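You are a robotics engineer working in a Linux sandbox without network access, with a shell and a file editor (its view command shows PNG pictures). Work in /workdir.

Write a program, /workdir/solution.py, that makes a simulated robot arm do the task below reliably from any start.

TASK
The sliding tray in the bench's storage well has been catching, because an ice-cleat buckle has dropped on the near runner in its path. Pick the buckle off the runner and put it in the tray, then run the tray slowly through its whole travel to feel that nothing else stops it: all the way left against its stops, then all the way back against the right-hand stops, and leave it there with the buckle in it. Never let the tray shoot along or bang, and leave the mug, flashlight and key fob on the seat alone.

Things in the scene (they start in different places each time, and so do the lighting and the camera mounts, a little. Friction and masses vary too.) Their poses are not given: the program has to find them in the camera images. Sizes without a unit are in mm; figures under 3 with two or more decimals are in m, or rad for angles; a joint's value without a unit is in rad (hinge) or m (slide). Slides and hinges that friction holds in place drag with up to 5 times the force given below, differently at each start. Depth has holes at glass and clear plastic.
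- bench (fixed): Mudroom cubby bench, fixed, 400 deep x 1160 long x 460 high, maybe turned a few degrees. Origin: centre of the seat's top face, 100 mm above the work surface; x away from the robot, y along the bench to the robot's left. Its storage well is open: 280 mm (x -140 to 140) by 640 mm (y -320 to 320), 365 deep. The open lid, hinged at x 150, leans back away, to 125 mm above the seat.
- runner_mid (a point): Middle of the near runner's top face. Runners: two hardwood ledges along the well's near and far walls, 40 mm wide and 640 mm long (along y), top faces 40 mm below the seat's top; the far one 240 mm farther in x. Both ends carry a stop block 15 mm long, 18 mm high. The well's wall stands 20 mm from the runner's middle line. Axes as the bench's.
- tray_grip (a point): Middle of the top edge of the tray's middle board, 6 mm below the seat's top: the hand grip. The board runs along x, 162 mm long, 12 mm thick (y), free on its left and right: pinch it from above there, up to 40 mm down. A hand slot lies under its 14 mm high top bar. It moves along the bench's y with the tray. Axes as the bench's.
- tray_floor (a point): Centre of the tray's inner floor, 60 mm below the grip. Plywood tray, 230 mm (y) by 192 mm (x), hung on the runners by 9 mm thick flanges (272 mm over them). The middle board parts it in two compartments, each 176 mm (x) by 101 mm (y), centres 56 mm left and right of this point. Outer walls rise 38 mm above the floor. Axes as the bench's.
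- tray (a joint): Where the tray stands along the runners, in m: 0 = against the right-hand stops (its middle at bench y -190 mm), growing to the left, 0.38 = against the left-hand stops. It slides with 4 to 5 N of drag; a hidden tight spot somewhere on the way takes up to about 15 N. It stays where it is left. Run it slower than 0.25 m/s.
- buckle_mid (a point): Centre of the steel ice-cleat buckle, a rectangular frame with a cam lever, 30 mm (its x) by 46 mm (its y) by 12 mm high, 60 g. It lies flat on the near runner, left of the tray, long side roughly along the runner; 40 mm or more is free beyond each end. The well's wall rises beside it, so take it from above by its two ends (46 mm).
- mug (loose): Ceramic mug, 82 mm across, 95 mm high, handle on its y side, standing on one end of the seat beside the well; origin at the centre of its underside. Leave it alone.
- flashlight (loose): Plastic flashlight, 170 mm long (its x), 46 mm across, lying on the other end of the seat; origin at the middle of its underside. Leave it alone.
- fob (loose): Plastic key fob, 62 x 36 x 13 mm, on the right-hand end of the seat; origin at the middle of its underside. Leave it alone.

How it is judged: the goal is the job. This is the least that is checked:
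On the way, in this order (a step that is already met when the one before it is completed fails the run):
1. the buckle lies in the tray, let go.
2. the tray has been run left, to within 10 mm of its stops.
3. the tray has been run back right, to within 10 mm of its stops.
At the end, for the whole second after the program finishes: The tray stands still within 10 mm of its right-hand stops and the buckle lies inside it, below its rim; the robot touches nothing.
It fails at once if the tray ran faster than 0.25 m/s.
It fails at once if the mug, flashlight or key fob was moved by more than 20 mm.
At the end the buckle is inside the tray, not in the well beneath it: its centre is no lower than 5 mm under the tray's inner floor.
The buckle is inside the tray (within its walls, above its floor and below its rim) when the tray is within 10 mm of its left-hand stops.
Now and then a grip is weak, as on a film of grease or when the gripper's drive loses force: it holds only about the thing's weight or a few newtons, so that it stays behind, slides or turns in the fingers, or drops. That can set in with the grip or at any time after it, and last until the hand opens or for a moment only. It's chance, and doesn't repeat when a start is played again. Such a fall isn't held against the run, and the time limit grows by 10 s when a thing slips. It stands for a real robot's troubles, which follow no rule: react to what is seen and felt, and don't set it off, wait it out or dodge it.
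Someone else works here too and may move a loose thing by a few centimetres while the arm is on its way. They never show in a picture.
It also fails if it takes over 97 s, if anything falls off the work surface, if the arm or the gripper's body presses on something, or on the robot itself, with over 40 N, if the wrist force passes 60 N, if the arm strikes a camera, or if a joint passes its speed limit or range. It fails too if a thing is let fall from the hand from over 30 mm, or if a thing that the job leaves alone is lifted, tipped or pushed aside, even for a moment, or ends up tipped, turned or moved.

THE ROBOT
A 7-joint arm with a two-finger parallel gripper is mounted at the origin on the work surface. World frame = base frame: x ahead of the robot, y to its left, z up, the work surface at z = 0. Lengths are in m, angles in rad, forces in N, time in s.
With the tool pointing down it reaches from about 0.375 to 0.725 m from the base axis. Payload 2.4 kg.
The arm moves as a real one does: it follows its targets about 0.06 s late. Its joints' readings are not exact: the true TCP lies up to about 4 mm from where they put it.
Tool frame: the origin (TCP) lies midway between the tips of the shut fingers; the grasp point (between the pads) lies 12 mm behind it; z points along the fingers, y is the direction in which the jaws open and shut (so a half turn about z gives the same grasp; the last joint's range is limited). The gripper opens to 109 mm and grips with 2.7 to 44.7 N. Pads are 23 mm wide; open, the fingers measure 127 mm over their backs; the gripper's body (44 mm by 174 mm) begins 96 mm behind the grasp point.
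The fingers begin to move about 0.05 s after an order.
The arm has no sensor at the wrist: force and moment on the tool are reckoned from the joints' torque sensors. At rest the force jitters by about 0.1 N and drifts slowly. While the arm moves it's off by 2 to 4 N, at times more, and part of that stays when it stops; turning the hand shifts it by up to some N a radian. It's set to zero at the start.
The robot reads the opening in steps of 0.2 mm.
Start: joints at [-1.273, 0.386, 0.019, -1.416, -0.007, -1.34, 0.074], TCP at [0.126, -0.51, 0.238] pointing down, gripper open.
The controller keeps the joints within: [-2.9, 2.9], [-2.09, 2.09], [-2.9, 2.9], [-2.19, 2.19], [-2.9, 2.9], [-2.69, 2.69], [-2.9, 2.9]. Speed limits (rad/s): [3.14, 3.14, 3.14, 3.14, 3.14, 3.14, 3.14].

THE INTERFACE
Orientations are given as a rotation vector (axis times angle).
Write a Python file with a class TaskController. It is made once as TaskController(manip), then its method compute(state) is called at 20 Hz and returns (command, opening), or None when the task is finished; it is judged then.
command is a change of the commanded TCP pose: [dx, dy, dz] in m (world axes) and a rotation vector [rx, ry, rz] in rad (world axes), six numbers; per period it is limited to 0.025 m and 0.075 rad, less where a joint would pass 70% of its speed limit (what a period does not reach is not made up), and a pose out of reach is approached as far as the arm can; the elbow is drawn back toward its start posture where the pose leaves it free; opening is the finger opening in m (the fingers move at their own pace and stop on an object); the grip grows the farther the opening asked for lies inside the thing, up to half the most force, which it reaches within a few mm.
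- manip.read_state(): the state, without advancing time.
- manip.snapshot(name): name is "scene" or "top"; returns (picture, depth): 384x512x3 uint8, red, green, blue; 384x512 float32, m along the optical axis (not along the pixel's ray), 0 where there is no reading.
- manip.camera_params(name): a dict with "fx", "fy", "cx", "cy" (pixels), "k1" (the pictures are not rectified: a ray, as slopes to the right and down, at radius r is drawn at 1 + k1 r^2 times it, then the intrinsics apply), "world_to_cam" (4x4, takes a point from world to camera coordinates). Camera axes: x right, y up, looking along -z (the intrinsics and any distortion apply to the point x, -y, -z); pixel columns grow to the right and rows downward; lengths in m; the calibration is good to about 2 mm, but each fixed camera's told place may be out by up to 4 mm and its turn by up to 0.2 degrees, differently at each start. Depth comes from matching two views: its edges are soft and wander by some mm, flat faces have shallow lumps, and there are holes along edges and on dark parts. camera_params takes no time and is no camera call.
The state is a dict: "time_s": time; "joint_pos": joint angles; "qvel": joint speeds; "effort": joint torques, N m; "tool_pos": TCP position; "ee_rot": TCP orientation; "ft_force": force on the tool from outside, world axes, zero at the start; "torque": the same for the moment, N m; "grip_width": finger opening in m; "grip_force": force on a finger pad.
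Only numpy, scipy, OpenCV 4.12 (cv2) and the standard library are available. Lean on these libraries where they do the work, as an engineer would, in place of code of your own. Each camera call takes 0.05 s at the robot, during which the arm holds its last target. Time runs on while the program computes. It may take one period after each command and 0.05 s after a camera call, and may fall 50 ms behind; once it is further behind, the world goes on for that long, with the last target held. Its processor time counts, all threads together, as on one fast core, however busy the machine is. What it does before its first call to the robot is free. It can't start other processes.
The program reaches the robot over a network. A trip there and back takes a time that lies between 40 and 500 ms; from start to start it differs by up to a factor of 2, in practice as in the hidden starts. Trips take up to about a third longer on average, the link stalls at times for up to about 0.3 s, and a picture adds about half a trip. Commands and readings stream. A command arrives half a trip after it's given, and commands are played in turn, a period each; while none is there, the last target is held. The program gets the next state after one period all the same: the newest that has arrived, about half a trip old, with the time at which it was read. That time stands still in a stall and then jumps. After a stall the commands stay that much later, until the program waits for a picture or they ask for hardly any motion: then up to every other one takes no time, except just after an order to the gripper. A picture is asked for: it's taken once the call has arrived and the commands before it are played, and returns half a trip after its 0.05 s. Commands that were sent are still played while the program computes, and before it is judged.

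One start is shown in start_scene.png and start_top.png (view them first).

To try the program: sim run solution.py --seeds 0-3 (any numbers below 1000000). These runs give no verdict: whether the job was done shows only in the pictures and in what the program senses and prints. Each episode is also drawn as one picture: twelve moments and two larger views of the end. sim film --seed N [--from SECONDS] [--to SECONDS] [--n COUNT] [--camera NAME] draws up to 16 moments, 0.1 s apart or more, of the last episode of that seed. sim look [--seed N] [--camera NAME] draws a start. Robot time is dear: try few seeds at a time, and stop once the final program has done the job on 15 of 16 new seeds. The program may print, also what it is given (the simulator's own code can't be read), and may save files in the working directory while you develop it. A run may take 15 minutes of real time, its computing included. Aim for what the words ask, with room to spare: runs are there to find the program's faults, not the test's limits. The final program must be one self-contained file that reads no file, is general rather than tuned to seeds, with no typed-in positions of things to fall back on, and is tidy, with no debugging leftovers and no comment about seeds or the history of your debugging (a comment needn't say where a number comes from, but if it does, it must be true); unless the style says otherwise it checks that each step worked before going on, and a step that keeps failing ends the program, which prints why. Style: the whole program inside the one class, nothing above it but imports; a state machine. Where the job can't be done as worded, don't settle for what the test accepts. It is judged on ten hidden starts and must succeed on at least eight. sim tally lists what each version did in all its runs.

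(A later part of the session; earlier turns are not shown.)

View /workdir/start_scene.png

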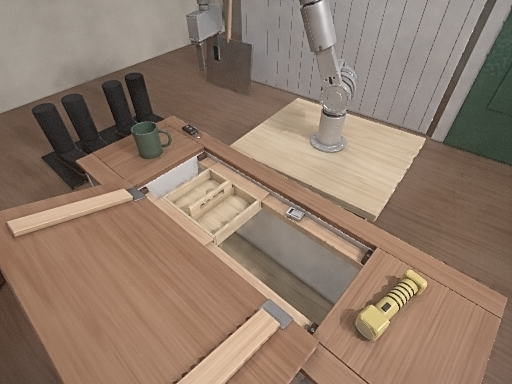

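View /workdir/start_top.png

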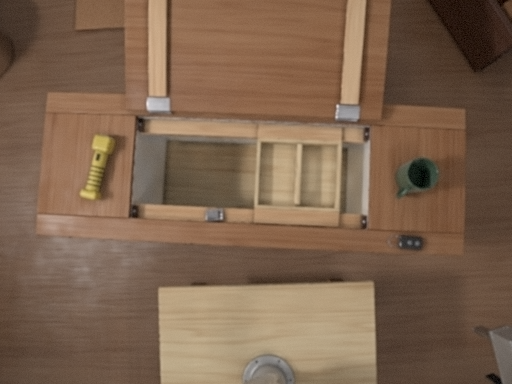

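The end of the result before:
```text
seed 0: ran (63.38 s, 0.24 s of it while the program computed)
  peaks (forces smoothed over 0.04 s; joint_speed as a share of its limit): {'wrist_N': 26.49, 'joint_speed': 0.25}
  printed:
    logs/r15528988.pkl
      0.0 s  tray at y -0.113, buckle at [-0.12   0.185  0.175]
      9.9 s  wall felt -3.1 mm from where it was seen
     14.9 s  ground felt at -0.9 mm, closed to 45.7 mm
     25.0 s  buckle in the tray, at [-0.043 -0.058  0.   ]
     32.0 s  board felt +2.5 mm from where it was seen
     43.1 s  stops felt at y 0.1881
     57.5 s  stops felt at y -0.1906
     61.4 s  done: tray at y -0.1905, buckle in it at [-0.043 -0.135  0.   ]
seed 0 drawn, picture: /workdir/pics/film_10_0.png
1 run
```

```bash
cd /workdir; python3 lg.py logs/r15528988.pkl 3 33 4;  python3 lg.py plot logs/r15528988.pkl
```

View /workdir/v.png

View /workdir/pics/film_10_0.png

```text
approach 3.06 [-77.1  53.6 156.3] [-71.7 -27.3 156.2] [-2.8 -1.0 -1.8] v 365 op 72.0 72.1 0.0
approach 3.26 [-87.9 107.4 157.8] [-75.9  39.4 158.0] [-5.7 -0.7 -1.2] v 311 op 72.0 72.1 0.0
approach 3.46 [-99.8 147.7 158.9] [-86.0  96.2 159.7] [-7.0 -0.1  0.8] v 261 op 72.0 72.1 0.0
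approach 3.66 [-109.3  173.5  159.7] [-98.2 139.9 161.2] [-5.6 -3.1 -1.1] v 192 op 72.0 72.1 0.0
approach 3.86 [-113.8  184.5  160.0] [-108.9  170.1  162.8] [-7.3 -4.0 -0.2] v 122 op 72.0 72.1 0.0
approach 4.06 [-114.0  185.0  152.8] [-114.7  184.0  163.9] [-7.1 -0.8 -0.7] v 27 op 72.0 72.1 0.0
approach 4.26 [-114.0  185.0  123.8] [-114.1  182.4  160.7] [-4.2 -3.4 -0.5] v -25 op 72.0 72.1 0.0
approach 4.46 [-114.0  185.0   82.1] [-112.8  179.5  135.7] [-5.0 -3.5  1.2] v 7 op 72.0 72.1 0.0
approach 4.66 [-114.0  185.0   42.3] [-113.3  180.5   95.8] [-7.0 -2.6 -1.0] v 4 op 72.0 72.1 0.0
approach 4.86 [-114.0  185.0   18.2] [-113.7  181.0   54.0] [-6.8 -4.1 -1.9] v 1 op 72.0 72.1 0.0
approach 5.06 [-114.0  185.0   15.0] [-113.8  182.5   25.0] [-4.8 -3.4 -0.8] v 4 op 72.0 72.1 0.0
approach 5.26 [-114.0  185.0   15.0] [-114.3  182.3   17.7] [-7.4 -4.6  0.9] v 1 op 72.0 72.1 0.0
approach 5.46 [-114.0  185.0   15.0] [-115.8  182.7   17.0] [-6.9 -4.2 -0.2] v 1 op 72.0 72.1 0.0
feel_wall 5.66 [-115.2  183.4   15.9] [-115.2  183.3   17.3] [-6.7 -3.9 -0.8] v 2 op 72.0 72.1 0.0
feel_wall 5.86 [-114.5  184.4    7.9] [-114.8  183.6   17.0] [-6.0 -3.0 -0.6] v 2 op 72.0 72.1 0.0
feel_wall 6.06 [-114.0  185.0    3.0] [-113.0  185.0   11.0] [-6.6 -2.0 -1.3] v 10 op 72.0 72.1 0.0
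feel_wall 6.26 [-114.0  185.0    0.2] [-112.4  185.8    4.0] [-5.6 -3.4 -2.2] v -2 op 72.0 72.1 0.0
feel_wall 6.46 [-114.0  185.0   -2.6] [-113.2  185.4    1.4] [-6.1 -2.6 -0.2] v -0 op 72.0 72.1 0.0
feel_wall 6.66 [-114.0  185.0   -5.4] [-113.3  185.4   -1.5] [-6.5 -1.6 -0.1] v -0 op 72.0 72.1 0.0
feel_wall 6.86 [-114.0  185.0   -8.2] [-113.3  185.4   -4.4] [-7.7 -1.5 -1.5] v -0 op 72.0 72.1 0.0
feel_wall 7.06 [-114.0  185.0   -8.2] [-113.3  185.4   -7.2] [-7.8 -2.5 -1.0] v 0 op 72.0 72.1 0.0
feel_wall 7.26 [-115.2  185.0   -8.2] [-113.8  185.1   -8.2] [-6.9 -1.5 -1.1] v -2 op 72.0 72.1 0.0
feel_wall 7.46 [-116.8  185.0   -8.2] [-114.2  185.3   -8.2] [-6.1 -3.1 -1.6] v 4 op 72.0 72.1 0.0
feel_wall 7.66 [-118.4  185.0   -8.2] [-115.6  185.5   -8.9] [-4.6 -1.6 -1.5] v -2 op 72.0 72.1 0.0
feel_wall 7.86 [-120.0  185.0   -8.2] [-117.5  185.3   -9.0] [-4.2 -1.8 -1.0] v 0 op 72.0 72.1 0.0
feel_wall 8.06 [-121.6  185.0   -8.2] [-119.0  185.3   -8.2] [-4.4 -1.8 -1.0] v 0 op 72.0 72.1 0.0
feel_wall 8.26 [-123.2  185.0   -8.2] [-120.6  185.3   -7.9] [-5.6 -2.6 -0.3] v -0 op 72.0 72.1 0.0
feel_wall 8.46 [-124.8  185.0   -8.2] [-122.2  185.3   -7.9] [-6.2 -3.0  0.2] v -0 op 72.0 72.1 0.0
feel_wall 8.66 [-126.4  185.0   -8.2] [-123.8  185.3   -7.9] [-6.6 -3.2 -0.5] v 0 op 72.0 72.1 0.0
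feel_wall 8.86 [-128.0  185.0   -8.2] [-125.4  185.3   -7.9] [-5.9 -2.6 -0.3] v 0 op 72.0 72.1 0.0
feel_wall 9.06 [-129.6  185.0   -8.2] [-127.0  185.3   -7.9] [-7.6 -3.9 -0.9] v 0 op 72.0 72.1 0.0
feel_wall 9.26 [-131.2  185.0   -8.2] [-128.6  185.3   -7.9] [-7.1 -3.7  0.6] v -0 op 72.0 72.1 0.0
feel_wall 9.46 [-132.8  185.0   -8.2] [-130.2  185.3   -7.9] [-6.5 -3.5 -0.6] v 0 op 72.0 72.1 0.0
feel_wall 9.66 [-134.4  185.0   -8.2] [-131.5  185.4   -7.9] [-6.4 -4.8 -0.7] v 2 op 72.0 72.1 0.1
feel_wall 9.86 [-131.8  185.0   -8.2] [-128.5  185.8   -7.8] [-3.6 -4.8 -2.2] v 0 op 72.0 72.1 1.2
feel_wall 10.06 [-121.5  185.0   -8.2] [-128.7  185.7   -7.7] [-0.3 -3.6 -4.8] v -0 op 72.0 72.1 3.0
feel_wall 10.26 [-119.0  185.0   -3.8] [-127.1  185.3   -6.9] [-7.3 -4.8 -0.9] v -8 op 72.0 72.1 0.0
feel_wall 10.46 [-119.0  185.0   13.9] [-119.5  185.8   -6.3] [-6.6 -1.5 -1.7] v -0 op 72.0 72.1 0.0
aim 10.66 [-118.4  185.2   15.0] [-119.1  185.4    9.7] [-4.8 -4.1 -0.7] v 0 op 72.0 72.1 0.0
grasp 10.86 [-117.9  185.4   14.6] [-119.0  185.6   15.3] [-7.9 -2.4 -0.2] v 3 op 72.0 72.1 0.0
grasp 11.33 [-117.9  185.4    5.8] [-118.0  185.8   15.5] [-8.9 -4.9 -2.5] v -8 op 72.0 72.1 0.0
grasp 11.53 [-117.9  185.4   -9.2] [-116.7  185.7   11.0] [-7.0 -2.9  0.8] v -2 op 72.0 72.1 0.0
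grasp 11.73 [-117.9  185.4  -20.4] [-116.9  185.3   -4.5] [-5.7 -4.6 -0.5] v 0 op 72.0 72.1 0.0
grasp 11.93 [-117.9  185.4  -22.9] [-117.3  185.5  -18.2] [-4.8 -2.7 -0.7] v 1 op 72.0 72.1 0.0
grasp 12.13 [-117.9  185.4  -28.3] [-117.1  185.7  -22.0] [-6.5 -4.2 -1.2] v 1 op 72.0 72.1 0.0
grasp 12.33 [-117.9  185.4  -32.8] [-117.1  185.8  -26.4] [-7.7 -2.5  0.6] v -0 op 72.0 72.1 0.0
grasp 12.53 [-117.9  185.4  -34.2] [-117.3  185.7  -31.9] [-5.5 -2.9 -0.9] v -0 op 72.0 72.1 0.0
grasp 12.73 [-117.9  185.4  -35.8] [-117.2  185.7  -33.5] [-6.2 -2.8 -0.5] v 0 op 72.0 72.1 0.0
grasp 12.93 [-117.9  185.4  -37.4] [-117.2  185.7  -35.1] [-5.7 -3.6 -0.0] v -0 op 72.0 72.1 0.0
grasp 13.13 [-117.9  185.4  -39.0] [-117.2  185.7  -36.7] [-5.7 -3.8  0.4] v -0 op 72.0 72.1 0.0
grasp 13.33 [-117.9  185.4  -40.6] [-117.2  185.7  -38.3] [-7.9 -5.0 -0.2] v -0 op 72.0 72.1 0.0
grasp 13.53 [-117.9  185.4  -42.2] [-117.2  185.7  -39.9] [-8.6 -3.1 -0.1] v 0 op 72.0 72.1 0.0
grasp 13.73 [-117.9  185.4  -39.0] [-117.0  185.7  -40.0] [-7.2 -4.3  3.7] v 0 op 72.0 72.1 2.3
grasp 13.93 [-117.9  185.4  -38.0] [-117.1  185.7  -40.1] [-7.6 -3.8  7.1] v -0 op 72.0 72.1 4.1
grasp 14.13 [-117.9  185.4  -38.0] [-117.9  185.4  -40.0] [-7.2 -3.2 -0.3] v -5 op 72.0 72.1 0.3
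grasp 14.33 [-117.9  185.4  -38.0] [-118.8  184.9  -39.2] [-7.5 -4.1 -0.7] v -0 op 36.0 72.1 0.0
grasp 14.53 [-117.9  185.4  -38.0] [-117.9  185.3  -38.2] [-7.0 -4.8 -0.1] v 2 op 36.0 72.1 0.0
grasp 14.73 [-117.9  185.4  -38.0] [-117.4  185.6  -37.8] [-7.2 -4.5 -1.6] v 1 op 36.0 49.0 0.0
grasp 14.93 [-117.9  185.4  -37.8] [-117.4  185.6  -37.7] [-6.8 -4.2 -2.4] v 1 op 36.0 45.7 22.4
grasp 15.13 [-117.9  185.4  -32.7] [-117.2  185.7  -37.6] [-7.7 -4.5 -1.7] v 0 op 36.0 45.7 22.3
grasp 15.33 [-117.9  185.4  -23.7] [-117.2  185.7  -34.2] [-7.0 -4.1 -1.9] v -1 op 36.0 45.7 22.3
grasp 15.53 [-117.9  185.4  -16.0] [-117.1  185.8  -25.5] [-7.1 -5.0 -2.9] v 0 op 36.0 45.7 22.3
grasp 15.73 [-117.9  185.4  -14.0] [-117.1  185.8  -17.0] [-4.5 -3.0 -1.7] v -0 op 36.0 45.7 22.3
carry 15.93 [-117.9  182.1  -14.0] [-117.1  185.8  -13.6] [-7.9 -2.0 -2.2] v -0 op 36.0 45.7 22.3
carry 16.13 [-117.9  172.5  -14.0] [-116.8  185.2  -13.1] [-8.6 -2.1 -2.0] v -5 op 36.0 45.7 22.3
carry 16.33 [-117.9  157.0  -14.0] [-116.4  177.0  -13.2] [-9.0 -3.1 -0.0] v -63 op 36.0 45.7 22.3
carry 16.53 [-117.9  136.5  -14.0] [-117.0  161.7  -13.5] [-6.3 -3.2 -1.9] v -85 op 36.0 45.7 22.3
carry 16.73 [-117.9  112.2  -14.0] [-117.1  141.9  -13.6] [-6.6 -2.9 -0.6] v -107 op 36.0 45.7 22.3
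carry 16.93 [-117.9   85.2  -14.0] [-117.1  118.2  -13.6] [-6.9 -4.3 -2.9] v -125 op 36.0 45.7 22.3
carry 17.13 [-117.9   57.1  -14.0] [-117.1   91.7  -13.6] [-7.2 -3.6 -0.9] v -136 op 36.0 45.7 22.3
carry 17.33 [-117.9   29.4  -14.0] [-117.2   63.8  -13.6] [-6.1 -3.6 -2.5] v -141 op 36.0 45.7 22.3
carry 17.53 [-117.9    3.5  -14.0] [-117.2   35.8  -13.6] [-7.4 -3.6 -3.4] v -138 op 36.0 45.7 22.3
carry 17.73 [-117.9  -19.1  -14.0] [-117.4    9.0  -13.7] [-7.8 -2.3 -1.7] v -131 op 36.0 45.7 22.3
carry 17.93 [-117.9  -37.2  -14.0] [-117.3  -16.1  -13.6] [-5.3 -3.7 -0.0] v -123 op 36.0 45.7 22.4
carry 18.13 [-117.9  -49.8  -14.0] [-117.3  -33.9  -13.6] [-5.5 -1.7 -2.4] v -82 op 36.0 45.7 22.3
carry 18.33 [-117.9  -56.3  -14.0] [-117.7  -47.2  -13.5] [-5.4 -4.8 -2.5] v -57 op 36.0 45.7 22.3
carry 18.53 [-115.5  -57.1  -14.0] [-118.0  -55.2  -13.5] [-5.6 -2.8  0.7] v -29 op 36.0 45.7 22.3
carry 18.73 [-98.4 -57.1 -14.0] [-116.9  -57.1  -13.0] [-8.5 -2.1 -2.9] v 3 op 36.0 45.7 22.4
carry 18.93 [-72.2 -57.1 -14.0] [-102.8  -55.9  -13.1] [-6.3 -3.2 -1.8] v 7 op 36.0 45.7 22.4
carry 19.13 [-49.1 -57.1 -14.0] [-77.6 -54.5 -13.4] [-6.2 -2.3 -2.7] v 6 op 36.0 45.7 22.4
carry 19.33 [-40.0 -57.1 -14.0] [-51.3 -54.4 -13.5] [-7.7 -4.1 -1.7] v -1 op 36.0 45.7 22.4
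place 19.53 [-40.0 -57.1 -17.5] [-39.1 -55.2 -13.7] [-4.6 -1.5 -0.6] v -7 op 36.0 45.7 22.3
place 19.73 [-40.0 -57.1 -26.9] [-39.2 -56.5 -14.9] [-6.3 -1.3  0.6] v -4 op 36.0 45.7 22.3
place 19.93 [-40.0 -57.1 -39.1] [-38.4 -56.8 -23.4] [-6.8 -2.3 -0.8] v -1 op 36.0 45.7 22.4
place 20.13 [-40.0 -57.1 -50.4] [-39.5 -56.8 -35.8] [-6.9 -1.9 -0.7] v 0 op 36.0 45.7 22.4
place 20.33 [-40.0 -57.1 -57.1] [-39.5 -56.8 -47.8] [-5.7 -3.1 -0.8] v 0 op 36.0 45.7 22.3
place 20.53 [-40.0 -57.1 -58.8] [-39.5 -56.8 -55.8] [-4.6 -3.4 -1.4] v -0 op 36.0 45.7 22.4
place 20.73 [-40.0 -57.1 -60.4] [-39.3 -56.8 -58.0] [-5.0 -1.8 -1.0] v -0 op 36.0 45.7 22.4
place 20.93 [-40.0 -57.1 -62.0] [-39.3 -56.8 -59.6] [-6.9 -2.6 -2.3] v 0 op 36.0 45.7 22.3
place 21.13 [-40.0 -57.1 -63.6] [-39.3 -56.8 -61.3] [-6.5 -3.0 -1.2] v -0 op 36.0 45.7 22.4
place 21.33 [-40.0 -57.1 -65.2] [-39.3 -56.8 -62.9] [-7.3 -1.7  0.1] v -0 op 36.0 45.7 22.4
place 21.53 [-40.0 -57.1 -65.1] [-39.3 -56.8 -63.8] [-8.4 -0.8  4.7] v -0 op 36.0 45.7 22.4
place 21.73 [-40.0 -57.1 -63.8] [-39.0 -56.8 -63.9] [-9.5 -0.7 10.3] v -0 op 59.7 45.7 22.4
place 21.93 [-40.0 -57.1 -63.8] [-39.4 -56.6 -64.4] [-6.6 -2.7  0.6] v -2 op 59.7 54.7 0.0
find_buckle 22.13 [-40.0 -57.1 -60.6] [-39.5 -56.6 -64.4] [-7.0 -2.5 -0.8] v -0 op 59.7 59.6 0.0
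find_buckle 22.33 [-40.0 -57.1 -47.1] [-40.5 -56.7 -63.8] [-6.0 -2.3 -1.5] v 0 op 59.7 59.8 0.0
find_buckle 22.53 [-40.0 -57.1 -27.1] [-40.7 -56.8 -51.9] [-6.4 -3.3 -1.3] v 0 op 59.7 59.8 0.0
find_buckle 22.73 [-40.0 -57.1  -6.3] [-39.7 -56.8 -31.9] [-5.7 -2.8 -2.2] v -0 op 59.7 59.8 0.0
find_buckle 22.93 [-40.0 -57.1   9.3] [-39.4 -56.8 -10.4] [-7.0 -2.5 -2.3] v -0 op 59.7 59.8 0.0
find_buckle 23.13 [-40.0 -57.1  15.0] [-39.3 -56.8   6.9] [-5.6 -2.2 -2.0] v -0 op 59.7 59.8 0.0
find_buckle 23.94 [-46.2 -41.2  24.0] [-39.4 -56.7  15.4] [-6.7 -2.5 -1.3] v 0 op 59.7 59.8 0.0
find_buckle 24.14 [-63.2   2.6  48.7] [-41.3 -54.6  21.6] [-5.3 -4.1 -1.1] v 45 op 59.7 59.8 0.0
find_buckle 24.34 [-86.9  63.4  82.9] [-55.9  -9.8  42.7] [-4.4 -4.3 -1.6] v 247 op 59.7 59.8 0.0
find_buckle 24.54 [-111.3  126.2  118.4] [-79.4  48.3  75.0] [-6.9 -2.1 -1.3] v 314 op 59.7 59.8 0.0
find_buckle 24.74 [-130.5  175.4  146.2] [-106.4  113.6  110.5] [-7.3 -3.0 -2.0] v 334 op 59.7 59.8 0.0
find_buckle 24.94 [-139.6  199.0  159.4] [-127.7  168.5  140.9] [-6.3 -2.8 -0.6] v 235 op 59.7 59.8 0.0
pinch 25.69 [-139.4  198.8  159.4] [-140.5  200.1  160.9] [-6.4 -3.2  0.2] v -2 op 44.0 59.8 0.0
pinch 25.89 [-137.0  193.3  156.9] [-139.7  199.2  161.0] [-7.0 -3.0  0.2] v -8 op 44.0 50.6 0.0
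pinch 26.09 [-132.7  183.6  152.4] [-136.1  195.8  159.5] [-6.1 -3.5 -0.4] v -26 op 44.0 44.1 0.0
pinch 26.29 [-126.6  170.0  146.2] [-133.0  186.6  154.5] [-7.1 -2.6 -2.7] v -55 op 44.0 43.9 0.0
pinch 26.49 [-119.0  152.8  138.2] [-127.4  173.7  148.2] [-7.4 -3.0  0.0] v -71 op 44.0 43.9 0.0
pinch 26.69 [-109.9  132.6  128.9] [-120.1  157.3  140.5] [-7.2 -2.0 -1.2] v -88 op 44.0 43.9 0.0
pinch 26.89 [-99.8 109.8 118.4] [-111.4  137.7  131.5] [-7.6 -1.6 -1.3] v -103 op 44.0 43.9 0.0
pinch 27.09 [-88.8  85.2 107.0] [-101.5  115.5  121.2] [-5.7 -2.5 -1.8] v -115 op 44.0 43.9 0.0
pinch 27.29 [-77.3  59.4  95.1] [-90.7  91.3 110.0] [-5.8 -3.0 -2.4] v -124 op 44.0 43.9 0.0
pinch 27.49 [-65.6  33.1  82.9] [-79.3  65.7  98.1] [-5.9 -1.6 -1.1] v -130 op 44.0 43.9 0.0
pinch 27.69 [-54.0   7.1  70.9] [-68.7  39.2  85.2] [-6.9 -2.6 -1.3] v -133 op 44.0 43.9 0.0
pinch 27.89 [-42.9 -17.8  59.4] [-56.8  13.2  73.4] [-7.2 -1.2 -0.6] v -129 op 44.0 43.9 0.0
pinch 28.09 [-32.5 -41.1  48.7] [-45.0 -12.2  62.1] [-5.3 -2.1 -0.4] v -126 op 44.0 43.9 0.0
pinch 28.29 [-23.2 -62.1  39.0] [-34.3 -36.6  51.3] [-6.2 -0.8 -0.3] v -117 op 44.0 43.9 0.0
pinch 28.49 [-15.1 -80.0  30.7] [-24.7 -59.6  41.4] [-5.2 -2.8 -0.3] v -112 op 44.0 43.9 0.0
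pinch 28.69 [ -8.7 -94.6  24.0] [-16.3 -76.8  32.8] [-6.3 -1.1 -1.6] v -81 op 44.0 43.9 0.0
pinch 28.89 [  -3.9 -105.3   19.0] [ -9.3 -91.4  25.7] [-6.6 -4.2 -0.2] v -68 op 44.0 43.9 0.0
pinch 29.09 [  -1.0 -111.8   16.0] [  -4.2 -102.8   20.3] [-6.2 -4.2 -0.4] v -50 op 44.0 43.9 0.0
pinch 29.29 [  -0.0 -114.0   15.0] [  -0.8 -110.3   16.9] [-6.5 -3.0 -2.0] v -30 op 44.0 43.9 0.0
pinch 29.49 [  -0.0 -114.0   11.3] [   0.6 -113.5   15.4] [-6.2 -3.0 -1.5] v -8 op 44.0 43.9 0.0
pinch 29.69 [  -0.0 -114.0    1.5] [   2.4 -113.6   14.2] [-4.7 -2.8 -1.9] v -1 op 44.0 43.9 0.0
pinch 29.89 [  -0.0 -114.0  -10.5] [   1.8 -113.6    5.0] [-8.2 -1.0 -0.9] v 1 op 44.0 43.9 0.0
pinch 30.09 [  -0.0 -114.0  -20.3] [   0.7 -113.6   -7.4] [-6.2 -3.4 -0.2] v 0 op 44.0 43.9 0.0
pinch 30.15 [  -0.0 -114.0  -24.0] [   0.6 -113.6  -10.9] [-5.8 -1.9  0.3] v 0 op 44.0 43.9 0.0
pinch 30.49 [  -0.0 -114.0  -24.0] [   1.0 -113.7  -18.9] [-4.8 -2.1  0.3] v -2 op 44.0 43.9 0.0
pinch 30.69 [  -0.0 -114.0  -24.0] [   0.5 -113.6  -23.6] [-6.3 -2.6  0.2] v 0 op 41.9 43.9 0.0
pinch 30.89 [  -0.0 -114.0  -24.0] [   0.6 -113.7  -23.7] [-6.5 -2.7  1.5] v 0 op 33.9 43.9 0.0
pinch 31.09 [  -0.0 -114.0  -24.0] [   0.6 -113.7  -23.9] [-6.2 -3.0  0.8] v 0 op 25.9 41.6 0.0
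pinch 31.29 [  -0.0 -114.0  -24.0] [   0.6 -113.6  -24.0] [-5.7 -3.1  0.7] v 0 op 18.0 34.0 0.0
pinch 31.49 [  -0.0 -114.0  -24.0] [   0.6 -113.6  -24.1] [-5.7 -3.1  0.9] v -0 op 10.0 25.9 0.0
pinch 31.69 [  -0.0 -114.0  -24.0] [   0.5 -113.6  -24.2] [-5.7 -2.8  0.7] v 0 op 2.0 18.0 0.0
pinch 31.89 [  -0.0 -114.0  -24.0] [   1.0 -111.5  -24.3] [-4.7 -4.5 -0.2] v 0 op 2.0 11.8 22.3
run_tray 32.09 [   0.0 -111.2  -24.0] [   1.0 -114.0  -24.3] [-4.4 -1.1  2.0] v 0 op 2.0 11.8 22.3
run_tray 32.29 [   0.0 -104.2  -24.0] [   1.0 -114.0  -24.3] [-4.7  0.1  0.6] v 0 op 2.0 11.8 22.3
run_tray 32.49 [  0.0 -97.2 -24.0] [   1.0 -114.0  -24.3] [-4.7 -3.4 -3.4] v -0 op 2.0 12.0 22.4
run_tray 32.69 [  0.1 -90.2 -24.2] [   1.0 -114.0  -24.3] [ -1.4 -12.5  -8.7] v 0 op 2.0 12.0 22.5
run_tray 32.89 [  0.2 -83.2 -24.4] [   1.0 -112.9  -24.2] [ -2.4 -16.0  -9.6] v 20 op 2.0 12.0 22.5
```

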